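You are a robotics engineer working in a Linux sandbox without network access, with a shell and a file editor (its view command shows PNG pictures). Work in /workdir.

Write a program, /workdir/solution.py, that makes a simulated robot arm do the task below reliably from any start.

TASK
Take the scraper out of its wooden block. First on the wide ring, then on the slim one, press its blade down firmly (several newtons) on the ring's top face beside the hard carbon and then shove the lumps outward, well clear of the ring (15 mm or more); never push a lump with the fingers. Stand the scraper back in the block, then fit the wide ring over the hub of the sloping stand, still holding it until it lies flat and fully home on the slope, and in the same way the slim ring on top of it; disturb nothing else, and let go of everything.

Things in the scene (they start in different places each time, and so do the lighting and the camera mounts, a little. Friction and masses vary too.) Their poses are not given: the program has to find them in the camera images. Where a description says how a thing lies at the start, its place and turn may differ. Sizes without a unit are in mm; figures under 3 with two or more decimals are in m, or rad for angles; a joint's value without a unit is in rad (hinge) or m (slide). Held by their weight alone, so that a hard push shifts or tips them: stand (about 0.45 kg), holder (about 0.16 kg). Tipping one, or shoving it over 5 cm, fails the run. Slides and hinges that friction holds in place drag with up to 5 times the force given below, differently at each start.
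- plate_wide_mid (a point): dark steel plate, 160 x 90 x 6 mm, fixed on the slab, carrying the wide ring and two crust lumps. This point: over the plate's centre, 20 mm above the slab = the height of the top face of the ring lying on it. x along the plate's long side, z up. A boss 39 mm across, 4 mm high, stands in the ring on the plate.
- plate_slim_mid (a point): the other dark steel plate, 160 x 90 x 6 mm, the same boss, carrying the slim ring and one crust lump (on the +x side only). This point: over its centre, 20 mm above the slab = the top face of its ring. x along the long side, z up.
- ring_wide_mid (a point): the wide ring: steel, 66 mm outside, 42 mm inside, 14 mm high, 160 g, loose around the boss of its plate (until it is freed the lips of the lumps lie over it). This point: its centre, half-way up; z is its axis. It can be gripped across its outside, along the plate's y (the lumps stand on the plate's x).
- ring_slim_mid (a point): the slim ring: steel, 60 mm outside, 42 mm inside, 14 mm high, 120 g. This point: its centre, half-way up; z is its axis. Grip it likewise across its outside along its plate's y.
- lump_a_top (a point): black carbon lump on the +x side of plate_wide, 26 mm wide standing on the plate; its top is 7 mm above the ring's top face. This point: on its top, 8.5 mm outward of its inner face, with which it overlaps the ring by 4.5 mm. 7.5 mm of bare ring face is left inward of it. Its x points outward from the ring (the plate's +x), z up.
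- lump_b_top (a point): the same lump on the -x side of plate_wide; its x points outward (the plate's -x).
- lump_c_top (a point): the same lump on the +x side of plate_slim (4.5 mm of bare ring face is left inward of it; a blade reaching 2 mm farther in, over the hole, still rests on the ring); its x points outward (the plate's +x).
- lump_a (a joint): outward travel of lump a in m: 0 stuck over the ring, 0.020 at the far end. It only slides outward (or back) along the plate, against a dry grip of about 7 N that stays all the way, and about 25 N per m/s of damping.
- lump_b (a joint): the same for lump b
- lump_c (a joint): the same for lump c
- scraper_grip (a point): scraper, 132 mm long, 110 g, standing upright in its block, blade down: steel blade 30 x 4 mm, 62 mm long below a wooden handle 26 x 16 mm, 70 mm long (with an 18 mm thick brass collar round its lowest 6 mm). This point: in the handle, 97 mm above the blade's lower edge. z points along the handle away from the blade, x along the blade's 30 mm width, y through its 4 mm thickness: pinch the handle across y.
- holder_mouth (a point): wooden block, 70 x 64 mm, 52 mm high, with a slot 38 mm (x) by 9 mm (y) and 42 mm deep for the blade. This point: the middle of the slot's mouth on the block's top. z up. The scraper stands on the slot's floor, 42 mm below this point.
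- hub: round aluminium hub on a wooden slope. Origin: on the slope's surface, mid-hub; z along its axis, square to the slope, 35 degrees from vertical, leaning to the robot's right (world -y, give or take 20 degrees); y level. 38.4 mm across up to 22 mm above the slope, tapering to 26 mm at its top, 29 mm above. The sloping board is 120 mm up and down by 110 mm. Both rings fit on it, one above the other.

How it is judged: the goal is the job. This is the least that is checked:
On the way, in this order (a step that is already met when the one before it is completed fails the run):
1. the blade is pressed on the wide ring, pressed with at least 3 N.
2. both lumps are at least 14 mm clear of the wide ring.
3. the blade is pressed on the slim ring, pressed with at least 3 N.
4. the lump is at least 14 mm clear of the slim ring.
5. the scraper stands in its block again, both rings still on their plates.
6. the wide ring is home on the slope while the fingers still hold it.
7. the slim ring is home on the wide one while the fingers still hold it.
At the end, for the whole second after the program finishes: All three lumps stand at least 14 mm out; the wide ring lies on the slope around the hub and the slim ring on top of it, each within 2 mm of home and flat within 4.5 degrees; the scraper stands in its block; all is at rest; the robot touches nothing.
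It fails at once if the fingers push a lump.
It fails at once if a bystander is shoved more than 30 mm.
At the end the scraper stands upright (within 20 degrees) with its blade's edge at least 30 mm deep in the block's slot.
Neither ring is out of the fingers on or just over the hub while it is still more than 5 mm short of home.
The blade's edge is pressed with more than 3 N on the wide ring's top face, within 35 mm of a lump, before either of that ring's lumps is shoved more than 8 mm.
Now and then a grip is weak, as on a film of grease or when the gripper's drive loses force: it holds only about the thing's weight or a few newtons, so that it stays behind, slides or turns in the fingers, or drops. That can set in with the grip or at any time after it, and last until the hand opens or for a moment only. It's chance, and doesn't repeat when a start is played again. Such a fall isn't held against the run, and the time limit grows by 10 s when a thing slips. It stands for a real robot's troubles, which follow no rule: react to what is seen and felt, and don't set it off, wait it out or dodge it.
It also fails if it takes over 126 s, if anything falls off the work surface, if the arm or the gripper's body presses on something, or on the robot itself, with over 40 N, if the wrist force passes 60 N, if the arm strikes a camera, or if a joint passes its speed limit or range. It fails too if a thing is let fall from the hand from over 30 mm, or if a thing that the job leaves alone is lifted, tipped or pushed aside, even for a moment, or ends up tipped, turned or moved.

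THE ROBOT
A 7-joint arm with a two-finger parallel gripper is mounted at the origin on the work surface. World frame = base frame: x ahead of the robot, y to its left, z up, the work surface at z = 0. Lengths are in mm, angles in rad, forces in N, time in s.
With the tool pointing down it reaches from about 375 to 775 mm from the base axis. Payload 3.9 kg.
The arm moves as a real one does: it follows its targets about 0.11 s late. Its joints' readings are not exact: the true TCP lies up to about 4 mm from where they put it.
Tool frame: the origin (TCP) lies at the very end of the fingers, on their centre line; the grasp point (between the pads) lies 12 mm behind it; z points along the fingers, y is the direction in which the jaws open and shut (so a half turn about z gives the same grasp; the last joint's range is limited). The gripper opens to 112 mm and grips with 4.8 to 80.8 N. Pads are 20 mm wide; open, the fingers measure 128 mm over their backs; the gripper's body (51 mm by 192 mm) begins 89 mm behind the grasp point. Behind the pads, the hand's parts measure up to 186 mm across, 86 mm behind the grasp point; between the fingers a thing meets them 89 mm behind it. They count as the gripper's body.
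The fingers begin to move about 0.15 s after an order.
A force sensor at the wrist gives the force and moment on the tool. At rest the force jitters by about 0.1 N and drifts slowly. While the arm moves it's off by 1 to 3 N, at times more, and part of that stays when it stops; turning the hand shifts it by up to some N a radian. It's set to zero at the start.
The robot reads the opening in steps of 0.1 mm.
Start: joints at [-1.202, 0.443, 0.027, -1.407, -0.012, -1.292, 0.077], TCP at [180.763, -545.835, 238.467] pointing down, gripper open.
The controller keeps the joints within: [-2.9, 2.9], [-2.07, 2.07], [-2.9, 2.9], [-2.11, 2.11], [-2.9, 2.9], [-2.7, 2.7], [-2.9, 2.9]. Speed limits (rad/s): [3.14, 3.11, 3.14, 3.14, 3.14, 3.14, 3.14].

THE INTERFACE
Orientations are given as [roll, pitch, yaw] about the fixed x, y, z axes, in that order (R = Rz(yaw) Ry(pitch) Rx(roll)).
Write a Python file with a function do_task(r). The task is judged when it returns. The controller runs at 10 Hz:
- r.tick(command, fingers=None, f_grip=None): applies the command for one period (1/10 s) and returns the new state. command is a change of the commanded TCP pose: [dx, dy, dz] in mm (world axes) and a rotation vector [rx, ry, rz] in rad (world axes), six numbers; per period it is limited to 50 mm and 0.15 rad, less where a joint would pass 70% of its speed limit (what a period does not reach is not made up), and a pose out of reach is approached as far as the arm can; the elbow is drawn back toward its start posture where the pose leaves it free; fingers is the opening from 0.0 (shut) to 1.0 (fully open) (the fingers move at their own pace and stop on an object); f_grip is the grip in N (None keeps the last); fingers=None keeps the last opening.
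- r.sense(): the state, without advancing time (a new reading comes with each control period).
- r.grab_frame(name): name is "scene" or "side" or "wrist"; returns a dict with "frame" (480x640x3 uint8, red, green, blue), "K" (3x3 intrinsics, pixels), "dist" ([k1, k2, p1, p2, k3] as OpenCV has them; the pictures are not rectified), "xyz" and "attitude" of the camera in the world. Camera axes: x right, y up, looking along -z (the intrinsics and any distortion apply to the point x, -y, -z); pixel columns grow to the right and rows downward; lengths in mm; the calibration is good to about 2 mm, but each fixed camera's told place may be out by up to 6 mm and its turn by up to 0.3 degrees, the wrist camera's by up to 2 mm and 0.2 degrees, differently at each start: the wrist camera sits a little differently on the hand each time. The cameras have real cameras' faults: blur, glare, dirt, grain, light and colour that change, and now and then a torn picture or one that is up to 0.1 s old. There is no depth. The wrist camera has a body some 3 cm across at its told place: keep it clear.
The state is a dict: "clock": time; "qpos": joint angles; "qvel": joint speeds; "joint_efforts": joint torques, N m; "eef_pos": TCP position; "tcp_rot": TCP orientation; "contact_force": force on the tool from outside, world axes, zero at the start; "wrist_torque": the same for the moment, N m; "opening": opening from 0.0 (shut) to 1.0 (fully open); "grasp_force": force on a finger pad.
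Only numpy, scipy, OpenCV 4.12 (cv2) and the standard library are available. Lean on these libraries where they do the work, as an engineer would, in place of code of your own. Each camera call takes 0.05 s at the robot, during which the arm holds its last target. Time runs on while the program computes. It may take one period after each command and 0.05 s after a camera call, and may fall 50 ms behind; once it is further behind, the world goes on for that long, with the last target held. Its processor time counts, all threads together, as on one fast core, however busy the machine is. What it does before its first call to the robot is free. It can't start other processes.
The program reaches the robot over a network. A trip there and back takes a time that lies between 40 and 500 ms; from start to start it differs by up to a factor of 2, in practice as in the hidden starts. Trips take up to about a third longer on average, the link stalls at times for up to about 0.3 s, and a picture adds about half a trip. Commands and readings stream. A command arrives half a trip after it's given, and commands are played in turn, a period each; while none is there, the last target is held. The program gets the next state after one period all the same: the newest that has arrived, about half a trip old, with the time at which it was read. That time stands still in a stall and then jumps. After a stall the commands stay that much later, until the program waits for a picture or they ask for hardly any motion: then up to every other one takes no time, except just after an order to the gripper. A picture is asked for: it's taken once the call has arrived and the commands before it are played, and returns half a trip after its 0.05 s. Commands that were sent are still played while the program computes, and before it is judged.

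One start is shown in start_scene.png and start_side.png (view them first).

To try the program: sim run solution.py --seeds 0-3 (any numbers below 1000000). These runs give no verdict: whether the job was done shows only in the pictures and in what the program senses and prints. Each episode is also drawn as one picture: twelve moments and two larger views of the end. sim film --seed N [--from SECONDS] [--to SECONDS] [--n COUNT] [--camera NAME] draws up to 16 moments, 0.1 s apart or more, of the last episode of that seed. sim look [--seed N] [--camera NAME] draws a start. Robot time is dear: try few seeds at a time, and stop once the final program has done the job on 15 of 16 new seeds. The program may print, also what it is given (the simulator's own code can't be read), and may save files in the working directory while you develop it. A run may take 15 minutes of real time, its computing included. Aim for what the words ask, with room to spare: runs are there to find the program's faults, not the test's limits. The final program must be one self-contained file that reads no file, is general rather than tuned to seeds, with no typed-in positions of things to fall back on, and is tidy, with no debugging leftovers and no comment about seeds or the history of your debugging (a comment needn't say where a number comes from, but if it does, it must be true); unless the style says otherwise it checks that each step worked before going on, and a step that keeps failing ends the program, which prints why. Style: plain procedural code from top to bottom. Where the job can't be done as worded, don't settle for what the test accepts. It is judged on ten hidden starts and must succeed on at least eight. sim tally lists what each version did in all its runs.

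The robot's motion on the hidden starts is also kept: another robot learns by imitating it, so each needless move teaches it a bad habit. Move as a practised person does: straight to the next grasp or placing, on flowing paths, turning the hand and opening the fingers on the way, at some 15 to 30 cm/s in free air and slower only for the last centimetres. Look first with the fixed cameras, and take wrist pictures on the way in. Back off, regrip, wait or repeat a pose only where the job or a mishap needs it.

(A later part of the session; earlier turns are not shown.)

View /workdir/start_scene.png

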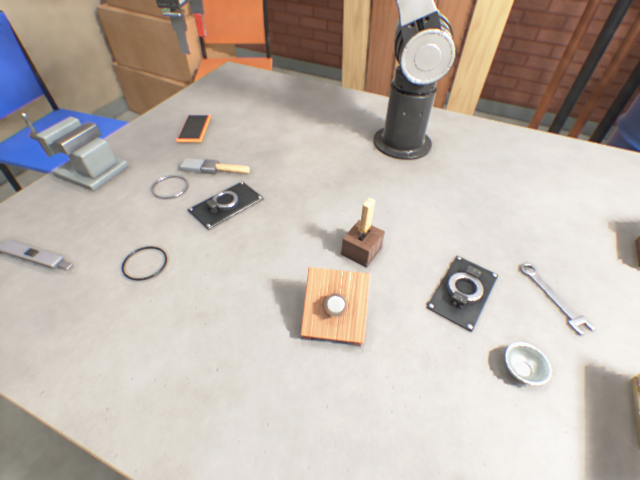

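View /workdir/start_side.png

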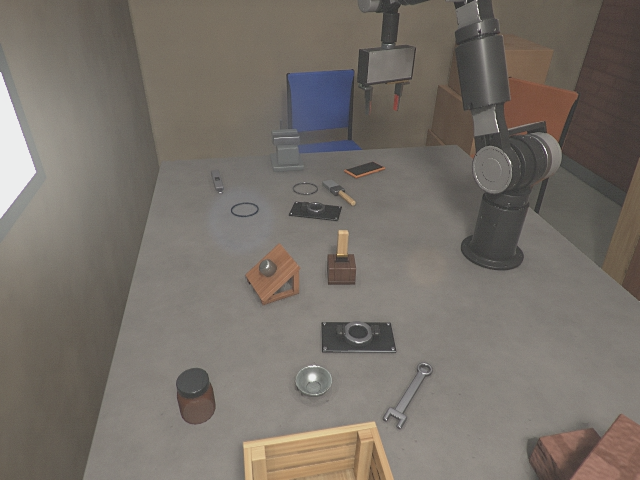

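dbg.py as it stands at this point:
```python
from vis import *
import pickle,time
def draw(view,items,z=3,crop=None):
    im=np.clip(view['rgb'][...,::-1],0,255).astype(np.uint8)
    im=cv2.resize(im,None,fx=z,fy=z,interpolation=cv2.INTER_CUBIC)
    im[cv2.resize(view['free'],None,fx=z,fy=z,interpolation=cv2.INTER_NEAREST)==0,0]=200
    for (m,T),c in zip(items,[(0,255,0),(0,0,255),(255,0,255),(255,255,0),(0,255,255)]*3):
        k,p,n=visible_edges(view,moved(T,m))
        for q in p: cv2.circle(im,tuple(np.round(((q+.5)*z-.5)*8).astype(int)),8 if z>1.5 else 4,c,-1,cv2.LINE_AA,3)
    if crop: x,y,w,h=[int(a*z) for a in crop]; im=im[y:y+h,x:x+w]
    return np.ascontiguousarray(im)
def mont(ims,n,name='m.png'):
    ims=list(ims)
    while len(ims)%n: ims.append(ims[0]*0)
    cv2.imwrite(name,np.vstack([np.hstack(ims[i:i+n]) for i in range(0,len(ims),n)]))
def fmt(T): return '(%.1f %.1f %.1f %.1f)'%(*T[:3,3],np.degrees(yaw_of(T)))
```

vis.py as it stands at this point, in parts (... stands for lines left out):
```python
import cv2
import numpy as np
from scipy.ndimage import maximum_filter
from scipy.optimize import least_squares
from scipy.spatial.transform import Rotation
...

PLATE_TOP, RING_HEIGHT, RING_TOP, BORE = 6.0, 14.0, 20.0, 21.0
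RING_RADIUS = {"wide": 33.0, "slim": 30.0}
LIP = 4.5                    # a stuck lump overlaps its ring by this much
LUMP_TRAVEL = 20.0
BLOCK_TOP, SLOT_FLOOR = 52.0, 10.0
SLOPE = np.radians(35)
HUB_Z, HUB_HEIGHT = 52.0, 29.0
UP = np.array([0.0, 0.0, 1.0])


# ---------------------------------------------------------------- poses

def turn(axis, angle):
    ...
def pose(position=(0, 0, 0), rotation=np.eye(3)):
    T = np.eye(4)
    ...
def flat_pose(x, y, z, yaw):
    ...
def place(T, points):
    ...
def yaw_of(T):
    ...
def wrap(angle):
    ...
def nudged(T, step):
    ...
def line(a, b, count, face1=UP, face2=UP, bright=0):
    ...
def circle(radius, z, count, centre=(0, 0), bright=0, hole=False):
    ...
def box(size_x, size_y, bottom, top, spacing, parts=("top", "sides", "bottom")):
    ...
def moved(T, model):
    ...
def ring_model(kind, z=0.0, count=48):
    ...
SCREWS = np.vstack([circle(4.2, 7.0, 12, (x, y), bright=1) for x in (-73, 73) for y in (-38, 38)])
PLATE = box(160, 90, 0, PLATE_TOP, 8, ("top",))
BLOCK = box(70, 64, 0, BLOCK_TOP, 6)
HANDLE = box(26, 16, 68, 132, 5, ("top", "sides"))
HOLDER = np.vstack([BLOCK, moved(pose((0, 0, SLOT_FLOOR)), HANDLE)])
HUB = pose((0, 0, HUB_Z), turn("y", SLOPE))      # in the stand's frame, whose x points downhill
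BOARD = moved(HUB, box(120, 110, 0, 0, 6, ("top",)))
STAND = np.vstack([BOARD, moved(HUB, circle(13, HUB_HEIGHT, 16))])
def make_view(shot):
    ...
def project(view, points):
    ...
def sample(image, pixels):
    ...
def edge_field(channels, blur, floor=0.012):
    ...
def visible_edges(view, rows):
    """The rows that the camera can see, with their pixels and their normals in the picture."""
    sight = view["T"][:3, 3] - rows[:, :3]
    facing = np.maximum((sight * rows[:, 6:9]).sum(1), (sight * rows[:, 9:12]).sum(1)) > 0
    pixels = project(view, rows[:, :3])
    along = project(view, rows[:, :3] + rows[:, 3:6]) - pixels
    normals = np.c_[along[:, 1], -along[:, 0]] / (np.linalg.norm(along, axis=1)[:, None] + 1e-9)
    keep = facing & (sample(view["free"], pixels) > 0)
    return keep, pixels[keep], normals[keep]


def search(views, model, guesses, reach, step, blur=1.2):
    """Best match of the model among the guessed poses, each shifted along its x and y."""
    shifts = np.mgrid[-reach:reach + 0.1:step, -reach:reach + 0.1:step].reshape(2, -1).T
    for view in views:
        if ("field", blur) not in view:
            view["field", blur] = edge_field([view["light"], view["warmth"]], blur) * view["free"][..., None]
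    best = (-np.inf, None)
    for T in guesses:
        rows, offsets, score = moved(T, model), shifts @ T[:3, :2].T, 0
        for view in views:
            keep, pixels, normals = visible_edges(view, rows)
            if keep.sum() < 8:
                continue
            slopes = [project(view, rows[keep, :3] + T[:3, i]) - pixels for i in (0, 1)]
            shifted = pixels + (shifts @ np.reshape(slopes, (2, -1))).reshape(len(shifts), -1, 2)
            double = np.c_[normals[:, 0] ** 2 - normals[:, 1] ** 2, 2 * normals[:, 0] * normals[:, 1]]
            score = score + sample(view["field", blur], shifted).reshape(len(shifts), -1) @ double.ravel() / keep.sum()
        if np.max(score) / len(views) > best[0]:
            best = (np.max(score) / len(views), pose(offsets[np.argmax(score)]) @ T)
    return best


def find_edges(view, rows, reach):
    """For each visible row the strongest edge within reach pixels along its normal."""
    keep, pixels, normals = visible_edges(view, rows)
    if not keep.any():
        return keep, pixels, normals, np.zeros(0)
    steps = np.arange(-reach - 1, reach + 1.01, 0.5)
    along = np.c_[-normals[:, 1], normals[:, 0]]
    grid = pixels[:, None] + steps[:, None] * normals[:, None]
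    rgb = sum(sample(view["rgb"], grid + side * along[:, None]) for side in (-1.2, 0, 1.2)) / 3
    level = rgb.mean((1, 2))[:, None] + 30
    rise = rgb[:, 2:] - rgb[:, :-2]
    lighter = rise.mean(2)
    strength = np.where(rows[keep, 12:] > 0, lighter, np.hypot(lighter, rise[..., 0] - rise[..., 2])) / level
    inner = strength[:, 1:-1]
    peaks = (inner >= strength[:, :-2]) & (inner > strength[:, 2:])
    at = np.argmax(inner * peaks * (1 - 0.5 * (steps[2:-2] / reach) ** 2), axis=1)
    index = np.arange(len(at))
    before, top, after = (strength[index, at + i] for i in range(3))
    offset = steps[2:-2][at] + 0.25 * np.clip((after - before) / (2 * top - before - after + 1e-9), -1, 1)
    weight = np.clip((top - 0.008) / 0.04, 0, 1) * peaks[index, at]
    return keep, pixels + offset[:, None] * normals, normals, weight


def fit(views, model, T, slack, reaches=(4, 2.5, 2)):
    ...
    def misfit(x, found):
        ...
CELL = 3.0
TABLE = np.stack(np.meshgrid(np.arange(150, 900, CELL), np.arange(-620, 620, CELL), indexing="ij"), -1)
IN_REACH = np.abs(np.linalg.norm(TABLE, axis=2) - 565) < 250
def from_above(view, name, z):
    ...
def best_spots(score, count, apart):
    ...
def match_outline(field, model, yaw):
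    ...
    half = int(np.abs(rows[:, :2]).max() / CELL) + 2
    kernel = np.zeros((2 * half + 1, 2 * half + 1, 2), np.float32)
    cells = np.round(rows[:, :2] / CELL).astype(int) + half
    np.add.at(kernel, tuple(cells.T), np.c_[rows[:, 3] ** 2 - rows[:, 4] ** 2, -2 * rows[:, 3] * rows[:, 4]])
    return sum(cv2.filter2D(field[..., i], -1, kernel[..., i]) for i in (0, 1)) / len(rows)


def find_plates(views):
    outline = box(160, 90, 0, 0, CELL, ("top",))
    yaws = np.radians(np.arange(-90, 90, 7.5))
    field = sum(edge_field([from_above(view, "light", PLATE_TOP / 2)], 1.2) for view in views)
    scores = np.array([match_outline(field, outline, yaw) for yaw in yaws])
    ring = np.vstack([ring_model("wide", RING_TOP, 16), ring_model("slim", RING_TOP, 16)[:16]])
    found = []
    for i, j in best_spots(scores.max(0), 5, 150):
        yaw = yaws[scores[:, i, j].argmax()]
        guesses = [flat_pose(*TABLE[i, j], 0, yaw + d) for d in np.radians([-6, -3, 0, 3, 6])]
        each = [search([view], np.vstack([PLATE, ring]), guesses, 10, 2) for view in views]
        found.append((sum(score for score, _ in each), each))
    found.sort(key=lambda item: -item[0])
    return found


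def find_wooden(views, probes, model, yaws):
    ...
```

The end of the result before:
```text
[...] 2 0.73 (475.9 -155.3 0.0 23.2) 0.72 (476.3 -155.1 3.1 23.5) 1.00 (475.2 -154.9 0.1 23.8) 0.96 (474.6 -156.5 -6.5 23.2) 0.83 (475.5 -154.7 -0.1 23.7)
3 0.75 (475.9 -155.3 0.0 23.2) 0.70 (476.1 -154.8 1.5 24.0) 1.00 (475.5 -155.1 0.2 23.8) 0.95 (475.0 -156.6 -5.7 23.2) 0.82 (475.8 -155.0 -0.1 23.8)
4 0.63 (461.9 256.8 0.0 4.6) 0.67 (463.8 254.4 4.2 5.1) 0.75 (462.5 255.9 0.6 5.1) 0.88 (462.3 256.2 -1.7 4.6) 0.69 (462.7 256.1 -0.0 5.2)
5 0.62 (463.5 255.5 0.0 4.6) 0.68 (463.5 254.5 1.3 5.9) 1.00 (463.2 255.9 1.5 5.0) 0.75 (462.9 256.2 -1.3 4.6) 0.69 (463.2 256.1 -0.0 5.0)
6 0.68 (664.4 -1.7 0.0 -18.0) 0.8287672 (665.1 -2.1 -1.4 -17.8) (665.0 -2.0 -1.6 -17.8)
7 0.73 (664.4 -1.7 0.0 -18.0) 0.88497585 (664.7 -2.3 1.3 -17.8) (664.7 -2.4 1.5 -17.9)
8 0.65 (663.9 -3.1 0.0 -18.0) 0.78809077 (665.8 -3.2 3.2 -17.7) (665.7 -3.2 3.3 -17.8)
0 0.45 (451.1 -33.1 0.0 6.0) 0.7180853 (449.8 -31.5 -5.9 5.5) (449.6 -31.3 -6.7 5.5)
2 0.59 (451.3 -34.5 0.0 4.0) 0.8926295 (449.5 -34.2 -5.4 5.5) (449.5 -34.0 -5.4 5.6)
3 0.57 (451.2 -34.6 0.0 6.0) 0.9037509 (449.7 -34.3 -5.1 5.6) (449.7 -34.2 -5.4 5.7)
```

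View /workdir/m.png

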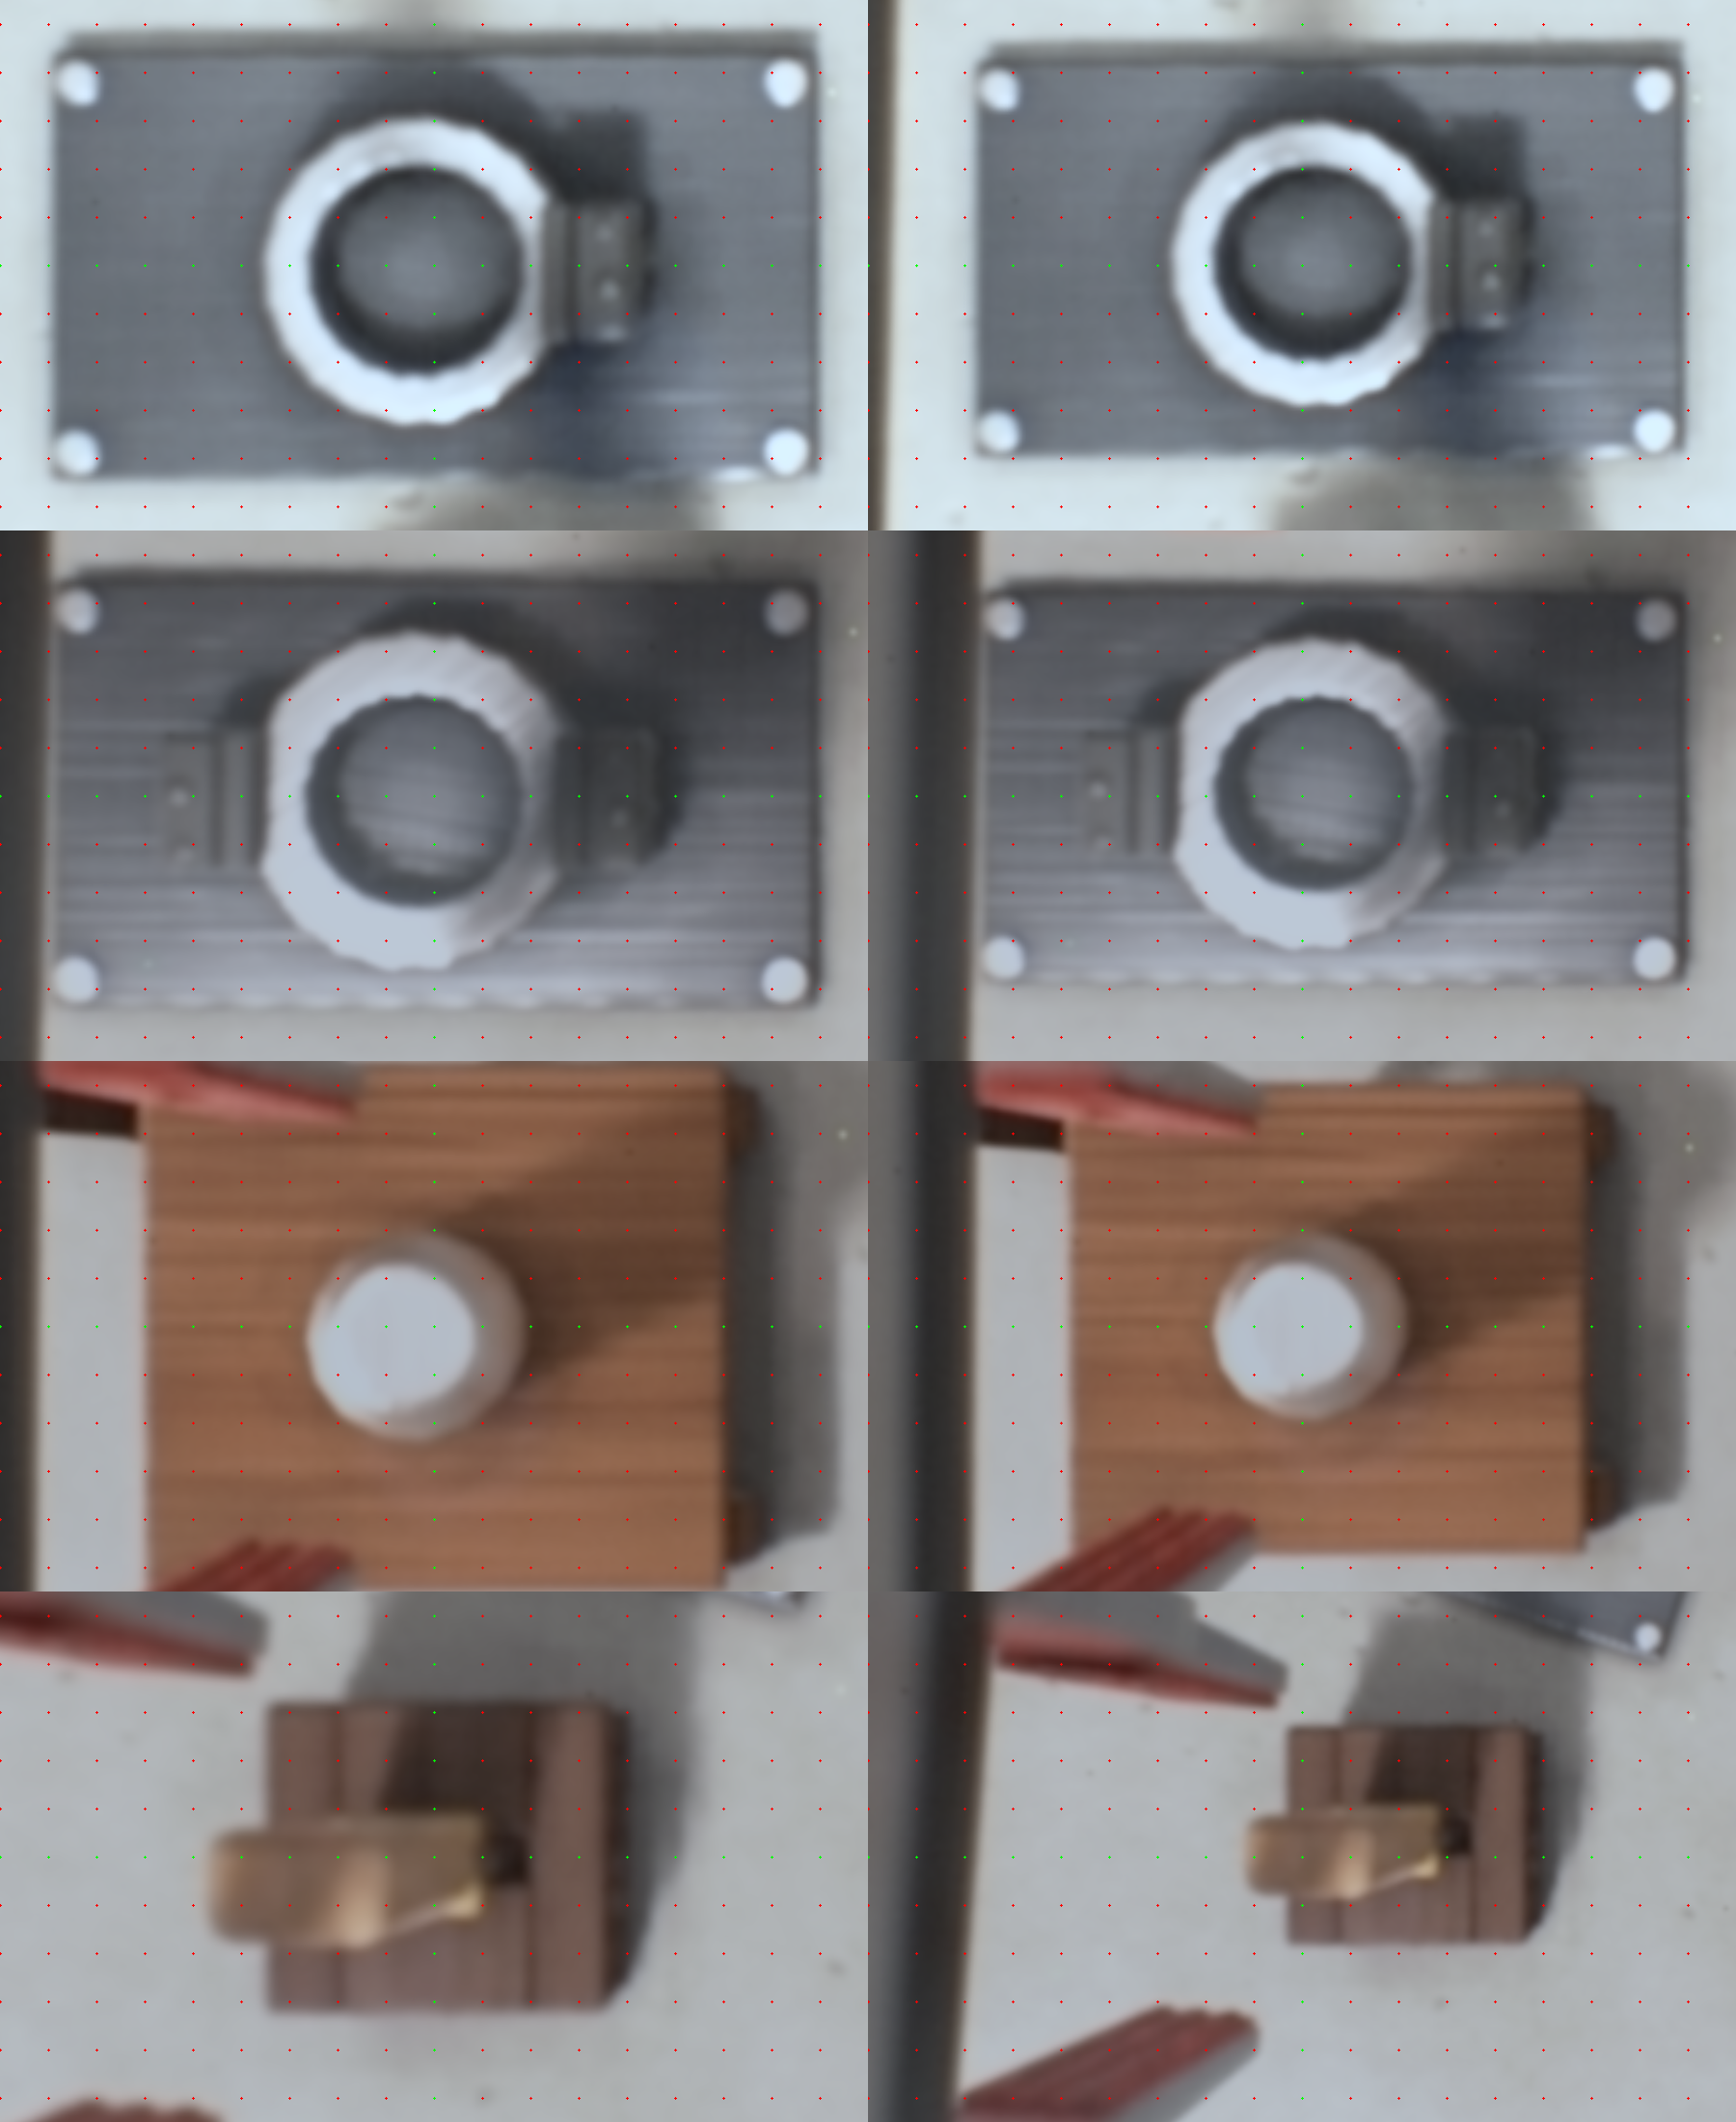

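```bash
cd /workdir; cat > t3.py <<'E'
from dbg import *
ims=[]
def rect(v,T,y,sc=10):
    g=np.stack(np.meshgrid(np.arange(-60,10,1/sc),np.arange(-20,25,1/sc)),-1)
    P=np.dstack([g[...,1],g[...,0]*0+y,g[...,0]])
    im=np.clip(sample(v['rgb'],project(v,place(T,P)))[...,::-1]*1.3,0,255).astype(np.uint8).copy()
    for x in range(-60,10,10):
        for y in range(-20,25,10): cv2.circle(im,((x+60)*sc,(y+20)*sc),2,(255,255,0),-1)
    return im
acc=[]
for i in range(20):
    d=pickle.load(open(f'starts/s{i}.pkl','rb'));s=d['s'];v=make_view(d['wrist']);T=pose(s['eef_pos'],turn('xyz',s['tcp_rot']))
    acc.append(v['rgb'])
    if i in (4,): 
        m=np.vstack([line((x,y,-40),(x,y,0),9) for x in(-10,10) for y in(-56,56)]+[line((-10,y,0),(10,y,0),5) for y in (-56,56)]);m[:,8]=-1
        ims.append(draw(v,[(m,T)],4,(40,260,450,140)))
v['rgb']=np.mean(acc,0)
ims.append(draw(v,[(m,T)],4,(40,260,450,140)))
mont(ims,1)
E
python3 t3.py
```

View /workdir/m.png

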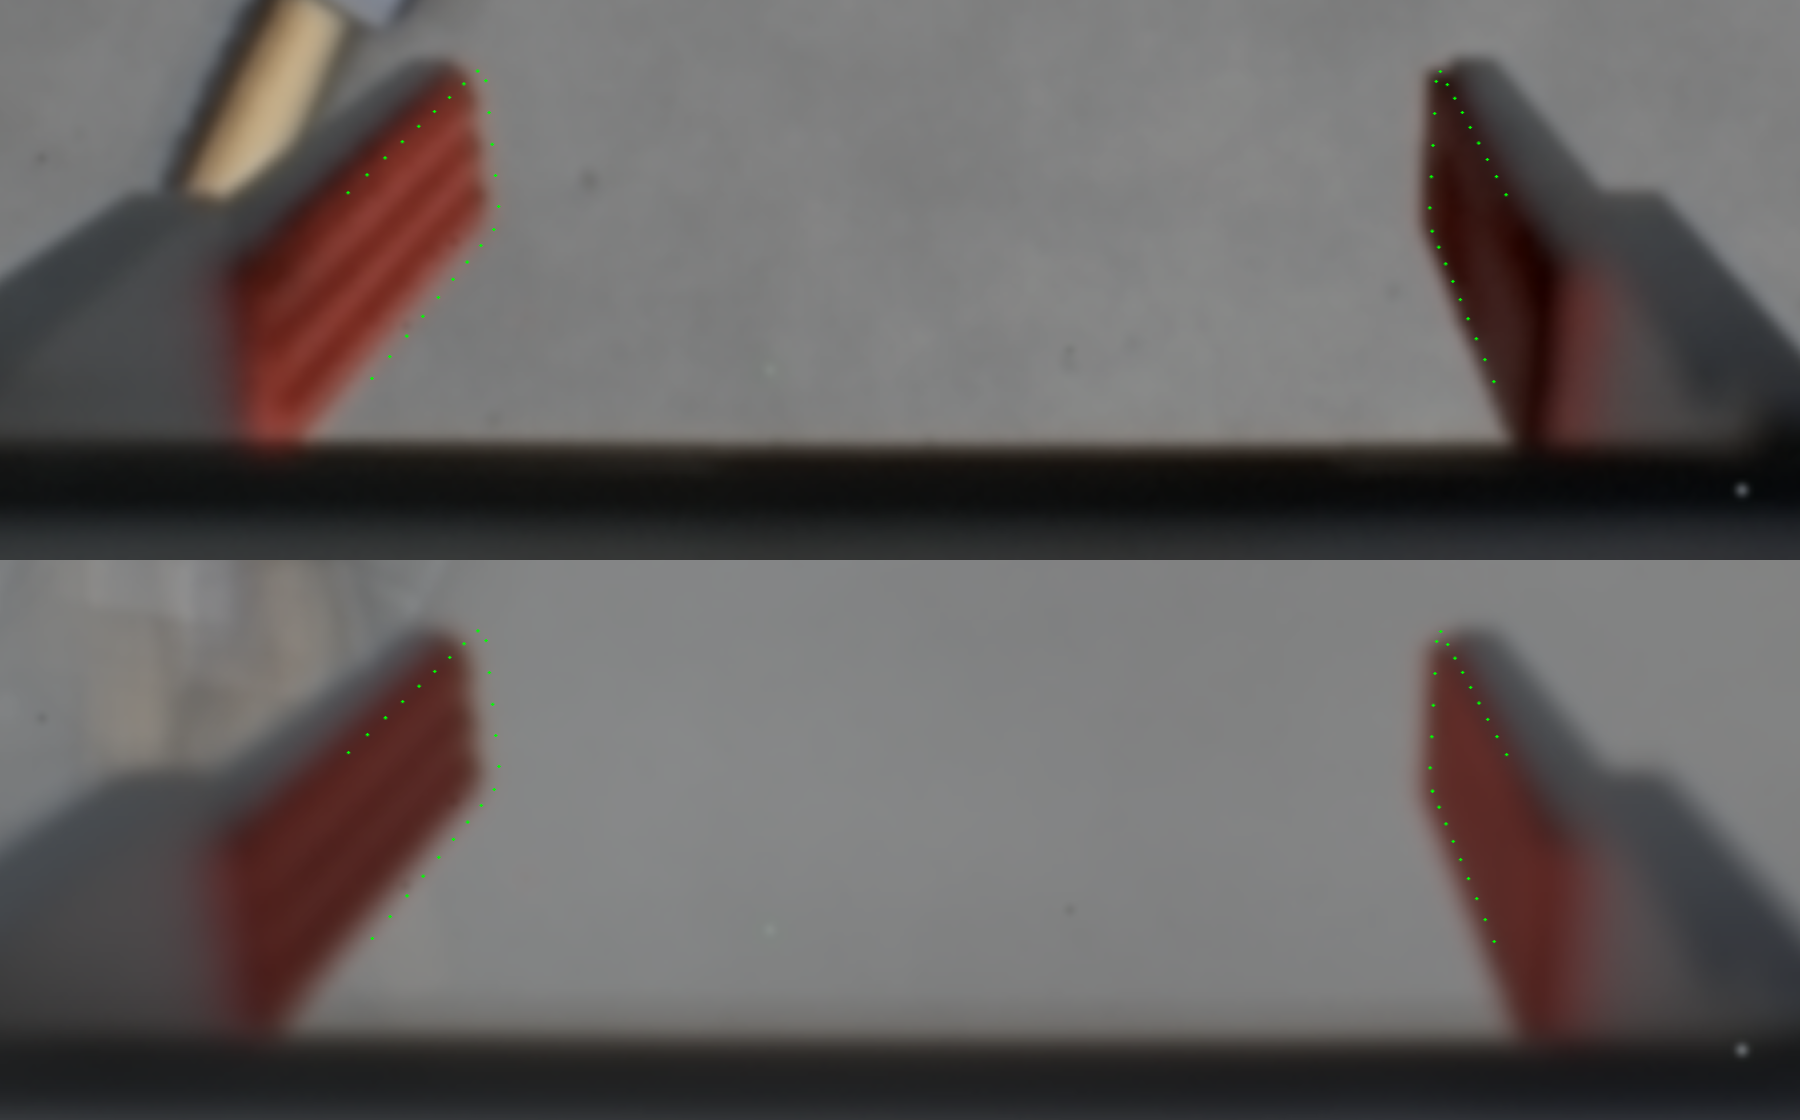

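```bash
cd /workdir; python3 - <<'E'
s=open('vis.py').read()
s=s[:s.index('def find_plates')]
s=s.replace('''    return keep, pixels[keep], normals[keep]
''','''    return keep, pixels[keep], normals[keep]
''')
s=s.replace('''            score = score + sample(view["field", blur], shifted).reshape(len(shifts), -1) @ double.ravel() / keep.sum()
''','''            score = score + sample(view["field", blur], shifted).reshape(len(shifts), -1) @ double.ravel() / keep.sum()
''')
s+='''def each_camera(views, model, T, turns=(-6, -3, 0, 3, 6)):
    """Refine T in each fixed camera alone, as they disagree by several mm: mean score, poses."""
    guesses = [T @ flat_pose(0, 0, 0, angle) for angle in np.radians(turns)]
    scores, poses = zip(*(search([view], model, guesses, 10, 2) for view in views))
    return np.mean(scores), poses


def mean_pose(poses):
    return pose(np.mean([T[:3, 3] for T in poses], 0), Rotation.from_matrix([T[:3, :3] for T in poses]).mean().as_matrix())


def ring_brightness(view, plate, radius, angles):
    points = np.stack([radius * np.cos(angles), radius * np.sin(angles), 0 * angles + RING_TOP], -1)
    return sample(view["light"], project(view, place(plate, points))).mean()


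def loaded_plate(kind):
    """A plate with its ring and the edges of the lumps that overlap the ring."""
    ring = ring_model(kind, RING_TOP)
    face = RING_RADIUS[kind] - LIP
    rows = []
    for side in (1, -1) if kind == "wide" else (1,):
        ring = ring[(side * ring[:, 0] < face) | (np.abs(ring[:, 1]) > 13)]
        rows.append(moved(pose((side * (face + 9.5), 0, 0)), box(19, 26, PLATE_TOP, 27, 4, ("top",))))
    return np.vstack([ring] + rows)


def find_plates(views):
    outline = box(160, 90, 0, 0, CELL, ("top",))
    yaws = np.radians(np.arange(-90, 90, 7.5))
    field = sum(edge_field([from_above(view, "light", PLATE_TOP / 2)], 1.2) for view in views)
    scores = np.array([match_outline(field, outline, yaw) for yaw in yaws])
    found = []
    for i, j in best_spots(scores.max(0), 4, 150):
        score, poses = each_camera(views, PLATE, flat_pose(*TABLE[i, j], 0, yaws[scores[:, i, j].argmax()]))
        poses = [fit([view], PLATE, T, (3, 3, 0, 0, 0, 0.03), (2, 2))[1] for view, T in zip(views, poses)]
        loads = np.array([[search([view], loaded_plate(kind), [T @ flat_pose(0, 0, 0, spin)], 3, 1, 0.5)[0]
                  for kind, spin in (("wide", 0), ("slim", 0), ("slim", np.pi))] for view, T in zip(views, poses)])
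        found.append((score * loads.mean(0).max(), mean_pose(poses), loads))
    found.sort(key=lambda item: -item[0])
    return found


def find_wooden(views, model, heights, size, yaws, allowed=True):
    """Try the model at the places where the cameras see wood at the given heights."""
    wood = 0
    for z in heights:
        seen = [np.clip(from_above(view, "warmth", z), 0, 0.3) for view in views]
        wood = wood + np.sqrt((seen[0] + 0.02) * (seen[1] + 0.02))
    results = []
    for i, j in best_spots(cv2.GaussianBlur(wood, (0, 0), size / CELL) * allowed, 4, 120):
        _, T = search(views, model, [flat_pose(*TABLE[i, j], 0, yaw) for yaw in yaws], 8 + size, 4, 1.8)
        score, poses = each_camera(views, model, T)
        results.append((score, mean_pose(poses)))
    return sorted(results, key=lambda item: -item[0])
'''
s=s.replace('''            keep, pixels, normals = visible_edges(view, rows)
            if keep.sum() < 8:''','''            keep, pixels, normals = visible_edges(view, rows)
            if keep.sum() < 8:''')
s=s.replace('''    facing = np.maximum((sight * rows[:, 6:9]).sum(1), (sight * rows[:, 9:12]).sum(1)) > 0
''','''    sight /= np.linalg.norm(sight, axis=1)[:, None]
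    facing = np.maximum((sight * rows[:, 6:9]).sum(1), (sight * rows[:, 9:12]).sum(1)) > 0.1
''')
s=s.replace('''@ double.ravel() / keep.sum()''','''@ double.ravel() / max(keep.sum(), len(rows) / 2)''')
s=s.replace('HUB_Z, HUB_HEIGHT = 52.0','HUB_Z, HUB_HEIGHT = 53.0')
s+='''

def pad_edges(opening):
    """The pads' outline against the background, in the tool frame."""
    sides = (-opening / 2, opening / 2)
    rows = [line((-10, y, -40), (-10, y, -2), 14, -UP, -UP) for y in sides]
    rows += [line((-9, y, 0), (8, y, 0), 12, -UP, -UP) for y in sides]
    rows += [line((10.5, y * 1.06, 0), (10.5, y * 1.12, 0), 4, -UP, -UP) for y in sides]
    return np.vstack(rows)
'''
open('vis.py','w').write(s)
E
cat > t1.py <<'E'
from dbg import *
ims=[]
for i in range(20):
    d=pickle.load(open(f'starts/s{i}.pkl','rb'));t=time.process_time()
    V=[make_view(d[n]) for n in ('scene','side')]
    P=find_plates(V);t1=time.process_time()
    S=find_wooden(V,STAND,(45,),28,np.radians(np.arange(-180,180,10)))
    H=find_wooden(V,HOLDER,(20,45,90,110,130),10,np.radians(np.arange(-90,90,10)),np.linalg.norm(TABLE-S[0][1][:2,3],axis=2)>90)
    r=lambda L:np.round([p[0] for p in L],2)
    print(i,'%.2f %.2f'%(t1-t,time.process_time()-t1),r(P),r(H),r(S),'H',fmt(H[0][1]),'S',fmt(S[0][1]))
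    for p in P[:2]: print('   ',fmt(p[1]),p[2].round(2).tolist())
    s=d['s'];v=make_view(d['wrist']);T=pose(s['eef_pos'],turn('xyz',s['tcp_rot']))
    m=pad_edges(112);a,T2=fit([v],m,T,(3,3,2,0,0,0),(8,4,3));print('    pads %.2f'%a,(np.linalg.inv(T)@T2)[:3,3].round(2))
    for p in P[:2]:
      for v in V:
        c=project(v,p[1][:3,3]);ims.append(draw(v,[],2.4,(c[0]-48,c[1]-42,96,76))[:180,:228])
mont(ims,8)
E
OMP_NUM_THREADS=1 python3 t1.py
```

View /workdir/m.png

```text
0 0.36 0.26 [0.47 0.29 0.14 0.02] [0.56 0.18 0.18 0.1 ] [0.54 0.29 0.29 0.29] H (452.4 -33.6 0.0 5.5) S (666.6 -6.7 0.0 -17.0)
    (466.6 259.1 0.0 5.0) [[0.64, 0.68, 0.64], [0.64, 0.68, 0.73]]
    (479.9 -151.9 0.0 24.7) [[0.47, 0.64, 0.62], [0.35, 0.42, 0.31]]
    pads 1.00 [-0.65 -0.89 -3.35]
1 0.33 0.25 [ 0.53  0.32 -0.   -0.01] [0.52 0.15 0.09 0.07] [0.62 0.3  0.29 0.23] H (483.0 54.2 0.0 37.0) S (685.1 -127.7 0.0 10.0)
    (556.2 359.8 0.0 -25.3) [[0.4, 0.64, 0.57], [0.59, 0.8, 0.71]]
    (470.1 -120.1 0.0 38.5) [[0.61, 0.64, 0.61], [0.27, 0.23, 0.35]]
    pads 1.00 [-0.33 -2.7  -2.98]
2 0.32 0.25 [ 0.57  0.21  0.18 -0.02] [0.51 0.1  0.08 0.05] [0.63 0.35 0.27 0.2 ] H (541.2 -57.5 0.0 -20.0) S (678.3 33.1 0.0 -4.5)
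    (576.5 268.6 0.0 -2.7) [[0.75, 0.72, 0.72], [0.69, 0.71, 0.71]]
    (521.8 -186.1 0.0 -8.8) [[0.5, 0.66, 0.63], [0.02, 0.03, -0.04]]
    pads 1.00 [-1.1  -1.06 -1.92]
3 0.33 0.25 [0.58 0.38 0.04 0.  ] [0.58 0.06 0.06 0.04] [0.66 0.41 0.24 0.19] H (581.2 -83.5 0.0 23.0) S (701.0 122.1 0.0 -17.0)
    (379.0 309.4 0.0 -5.4) [[0.62, 0.75, 0.67], [0.59, 0.69, 0.62]]
    (527.0 -325.6 0.0 2.9) [[0.6, 0.63, 0.64], [0.37, 0.44, 0.38]]
    pads 0.97 [ 0.57 -1.4  -3.55]
4 0.34 0.27 [0.49 0.42 0.18 0.04] [0.55 0.22 0.13 0.07] [0.66 0.25 0.25 0.21] H (586.0 111.9 0.0 4.5) S (625.3 -117.7 0.0 7.0)
    (480.1 309.2 0.0 20.1) [[0.71, 0.74, 0.77], [0.62, 0.68, 0.65]]
    (441.7 -144.7 0.0 -37.3) [[0.56, 0.74, 0.72], [0.48, 0.63, 0.57]]
    pads 1.00 [ 0.82 -1.23 -1.2 ]
5 0.35 0.27 [0.55 0.4  0.07 0.04] [0.54 0.12 0.06 0.05] [0.64 0.41 0.29 0.22] H (492.0 61.0 0.0 3.0) S (696.0 115.0 0.0 1.5)
    (554.7 311.5 0.0 -44.3) [[0.53, 0.75, 0.68], [0.58, 0.8, 0.71]]
    (528.4 -290.6 0.0 -6.8) [[0.65, 0.69, 0.7], [0.47, 0.52, 0.53]]
    pads 1.00 [ 1.85 -0.93 -1.72]
6 0.33 0.25 [0.53 0.48 0.12 0.07] [0.53 0.16 0.08 0.06] [0.69 0.3  0.28 0.24] H (468.7 17.6 0.0 17.0) S (609.2 88.7 0.0 6.0)
    (581.5 272.4 0.0 8.4) [[0.74, 0.75, 0.79], [0.65, 0.68, 0.73]]
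    (600.6 -169.1 0.0 -18.2) [[0.56, 0.72, 0.68], [0.49, 0.62, 0.54]]
    pads 1.00 [ 0.36 -0.71 -4.08]
7 0.33 0.27 [0.51 0.39 0.17 0.03] [0.56 0.14 0.04 0.04] [0.69 0.42 0.34 0.33] H (424.2 -51.1 0.0 -28.5) S (596.6 -65.7 0.0 -10.0)
    (527.9 158.1 0.0 9.0) [[0.54, 0.75, 0.7], [0.52, 0.62, 0.58]]
    (510.7 -231.8 0.0 12.6) [[0.64, 0.64, 0.66], [0.44, 0.48, 0.44]]
    pads 1.00 [ 0.25 -1.84 -3.05]
8 0.34 0.27 [0.47 0.35 0.04 0.03] [0.55 0.12 0.12 0.05] [0.68 0.25 0.21 0.18] H (437.1 -115.2 0.0 -20.0) S (635.4 -77.7 0.0 15.5)
    (430.6 192.0 0.0 39.2) [[0.71, 0.72, 0.72], [0.59, 0.59, 0.67]]
    (436.9 -309.3 0.0 -43.1) [[0.6, 0.71, 0.65], [0.46, 0.62, 0.53]]
    pads 0.94 [ 0.06 -1.99 -2.8 ]
9 0.35 0.27 [0.49 0.4  0.05 0.03] [0.59 0.13 0.13 0.07] [0.6  0.25 0.24 0.19] H (500.2 65.6 0.0 20.0) S (704.4 12.7 0.0 -8.5)
    (463.6 261.7 0.0 -7.4) [[0.54, 0.69, 0.65], [0.51, 0.71, 0.68]]
    (469.2 -275.8 0.0 -4.0) [[0.56, 0.59, 0.62], [0.47, 0.55, 0.54]]
    pads 1.00 [ 0.41 -0.55 -2.72]
10 0.34 0.27 [ 0.43  0.42  0.18 -0.  ] [0.58 0.09 0.07 0.06] [0.55 0.45 0.24 0.24] H (550.5 86.3 0.0 5.5) S (693.5 -91.0 0.0 -10.0)
    (528.2 -224.6 0.0 5.1) [[0.54, 0.7, 0.63], [0.41, 0.52, 0.44]]
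    (455.2 191.0 0.0 4.8) [[0.62, 0.7, 0.69], [0.58, 0.61, 0.62]]
    pads 0.90 [-0.65 -2.61 -1.64]
11 0.33 0.27 [0.44 0.31 0.14 0.07] [0.49 0.1  0.07 0.06] [0.71 0.25 0.2  0.19] H (435.2 -86.4 0.0 -5.5) S (597.0 -88.6 0.0 17.0)
    (554.6 102.4 0.0 -10.6) [[0.74, 0.75, 0.82], [0.59, 0.63, 0.65]]
    (390.3 -283.2 0.0 -62.2) [[0.65, 0.81, 0.73], [0.23, 0.3, 0.26]]
    pads 1.00 [-1.06 -0.62 -2.06]
12 0.33 0.26 [0.54 0.42 0.15 0.03] [0.53 0.13 0.05 0.05] [0.69 0.61 0.31 0.17] H (470.1 76.0 0.0 -3.0) S (676.9 -64.6 0.0 7.0)
    (531.8 337.6 0.0 -3.5) [[0.55, 0.75, 0.68], [0.64, 0.82, 0.74]]
    (375.0 -296.5 0.0 -30.1) [[0.62, 0.65, 0.66], [0.5, 0.59, 0.58]]
    pads 1.00 [ 1.02 -1.67 -3.86]
13 0.34 0.26 [0.54 0.29 0.04 0.04] [0.58 0.19 0.1  0.06] [0.61 0.36 0.34 0.25] H (490.9 -40.8 0.0 11.5) S (699.4 76.0 0.0 -7.0)
    (420.8 198.7 0.0 -27.2) [[0.56, 0.7, 0.65], [0.57, 0.76, 0.69]]
    (436.2 -189.6 0.0 -10.5) [[0.59, 0.64, 0.64], [0.21, 0.27, 0.32]]
    pads 1.00 [ 0.49 -0.37 -3.33]
14 0.34 0.26 [0.56 0.49 0.05 0.03] [0.56 0.15 0.1  0.06] [0.67 0.27 0.23 0.22] H (596.0 101.0 0.0 -1.5) S (717.0 -55.0 0.0 0.0)
    (615.5 256.3 0.0 1.7) [[0.55, 0.75, 0.69], [0.57, 0.74, 0.65]]
    (482.0 -187.8 0.0 27.5) [[0.62, 0.64, 0.66], [0.6, 0.63, 0.6]]
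    pads 1.00 [-0.53 -1.17 -2.7 ]
15 0.33 0.25 [0.51 0.48 0.17 0.02] [0.59 0.17 0.16 0.04] [0.71 0.26 0.22 0.19] H (466.4 120.9 0.0 18.5) S (692.8 89.6 0.0 -7.0)
    (520.2 236.3 0.0 -3.9) [[0.67, 0.74, 0.71], [0.7, 0.72, 0.77]]
    (414.9 -126.9 0.0 12.2) [[0.6, 0.72, 0.67], [0.49, 0.56, 0.54]]
    pads 1.00 [ 0.51 -3.38 -3.81]
16 0.34 0.27 [0.49 0.26 0.09 0.01] [0.49 0.16 0.13 0.12] [0.65 0.36 0.2  0.19] H (560.6 -92.8 0.0 -38.5) S (707.7 24.4 0.0 17.0)
    (474.5 118.6 0.0 15.5) [[0.52, 0.73, 0.65], [0.49, 0.61, 0.58]]
    (554.3 -277.6 0.0 11.0) [[0.54, 0.62, 0.62], [0.3, 0.34, 0.32]]
    pads 0.95 [-0.62 -1.6  -3.52]
17 0.35 0.25 [0.49 0.4  0.06 0.01] [0.5  0.2  0.11 0.01] [0.55 0.3  0.28 0.19] H (424.7 37.2 0.0 34.5) S (656.5 -1.3 0.0 -13.0)
    (574.2 213.7 0.0 14.3) [[0.7, 0.72, 0.73], [0.59, 0.61, 0.64]]
    (522.3 -192.9 0.0 -13.4) [[0.51, 0.69, 0.65], [0.39, 0.47, 0.45]]
    pads 0.98 [ 1.65 -1.69 -3.79]
18 0.34 0.27 [0.5  0.42 0.17 0.06] [0.47 0.07 0.05 0.04] [0.64 0.4  0.21 0.16] H (472.4 88.1 0.0 31.5) S (619.2 52.9 0.0 -13.0)
    (505.9 235.6 0.0 0.5) [[0.47, 0.69, 0.66], [0.56, 0.73, 0.66]]
    (534.8 -157.1 0.0 16.3) [[0.53, 0.59, 0.53], [0.55, 0.59, 0.57]]
    pads 0.98 [-0.78 -1.17 -3.43]
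19 0.34 0.25 [0.56 0.41 0.16 0.06] [0.58 0.14 0.14 0.  ] [0.68 0.29 0.22 0.21] H (482.7 -70.9 0.0 5.5) S (638.1 96.2 0.0 -17.0)
    (501.9 328.5 0.0 -16.9) [[0.54, 0.72, 0.64], [0.63, 0.84, 0.73]]
    (574.7 -260.1 0.0 10.4) [[0.65, 0.69, 0.69], [0.55, 0.59, 0.66]]
    pads 1.00 [ 0.11 -2.48 -2.42]
```

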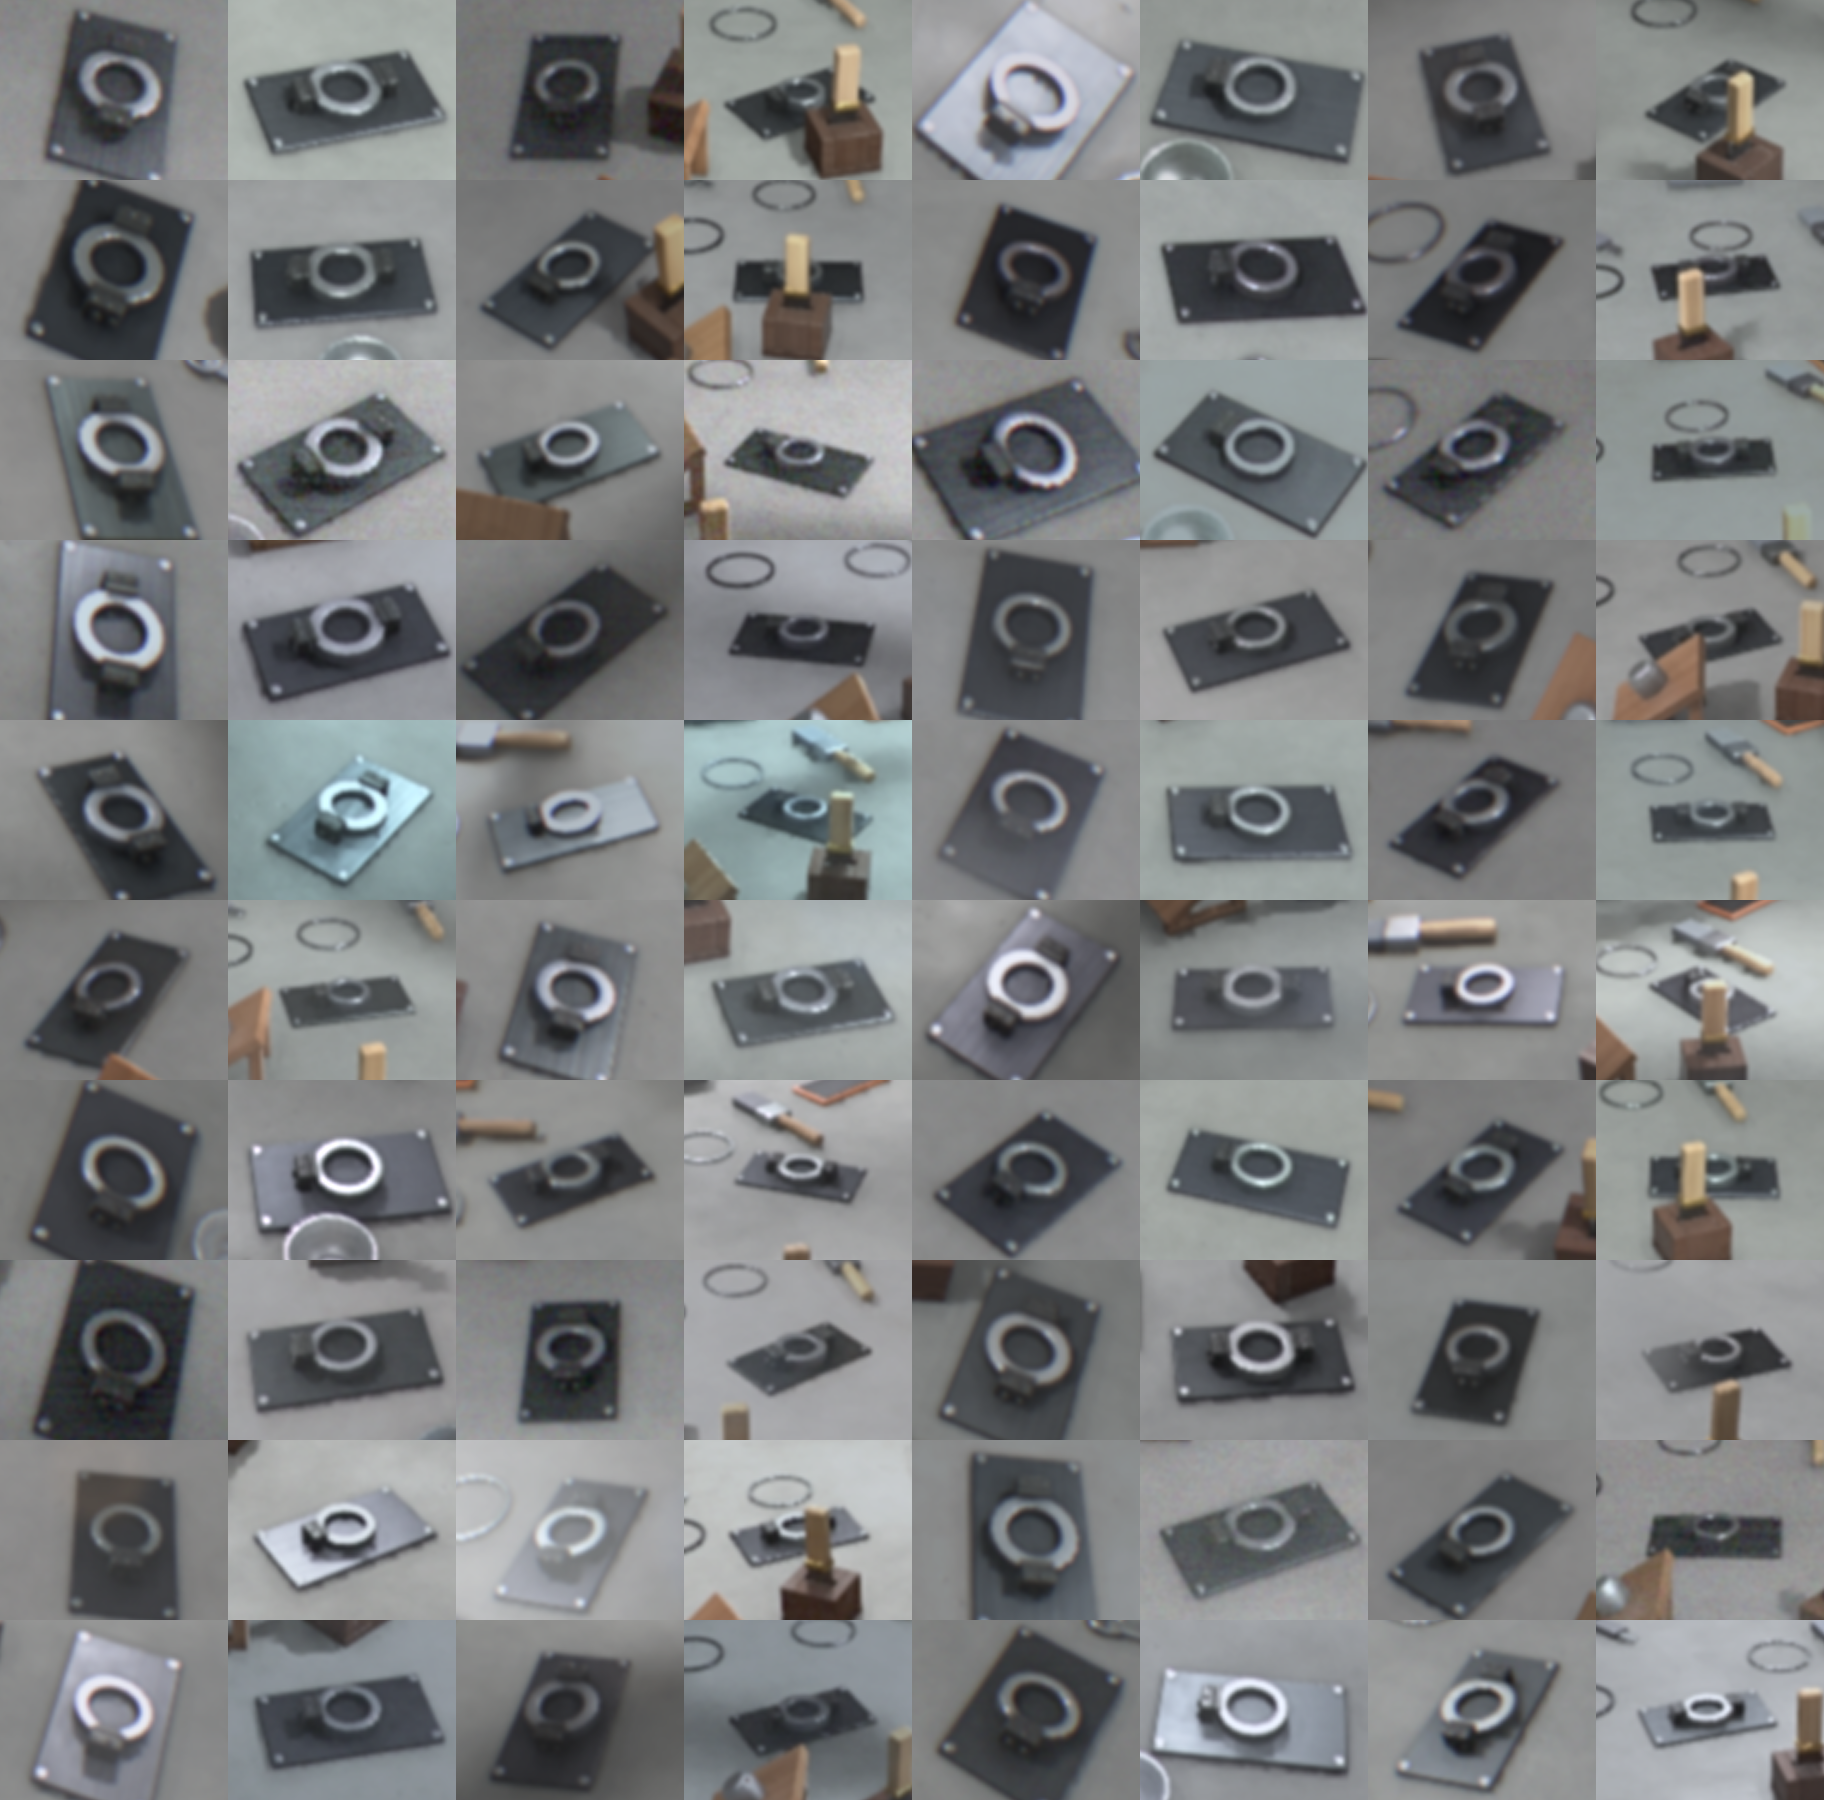

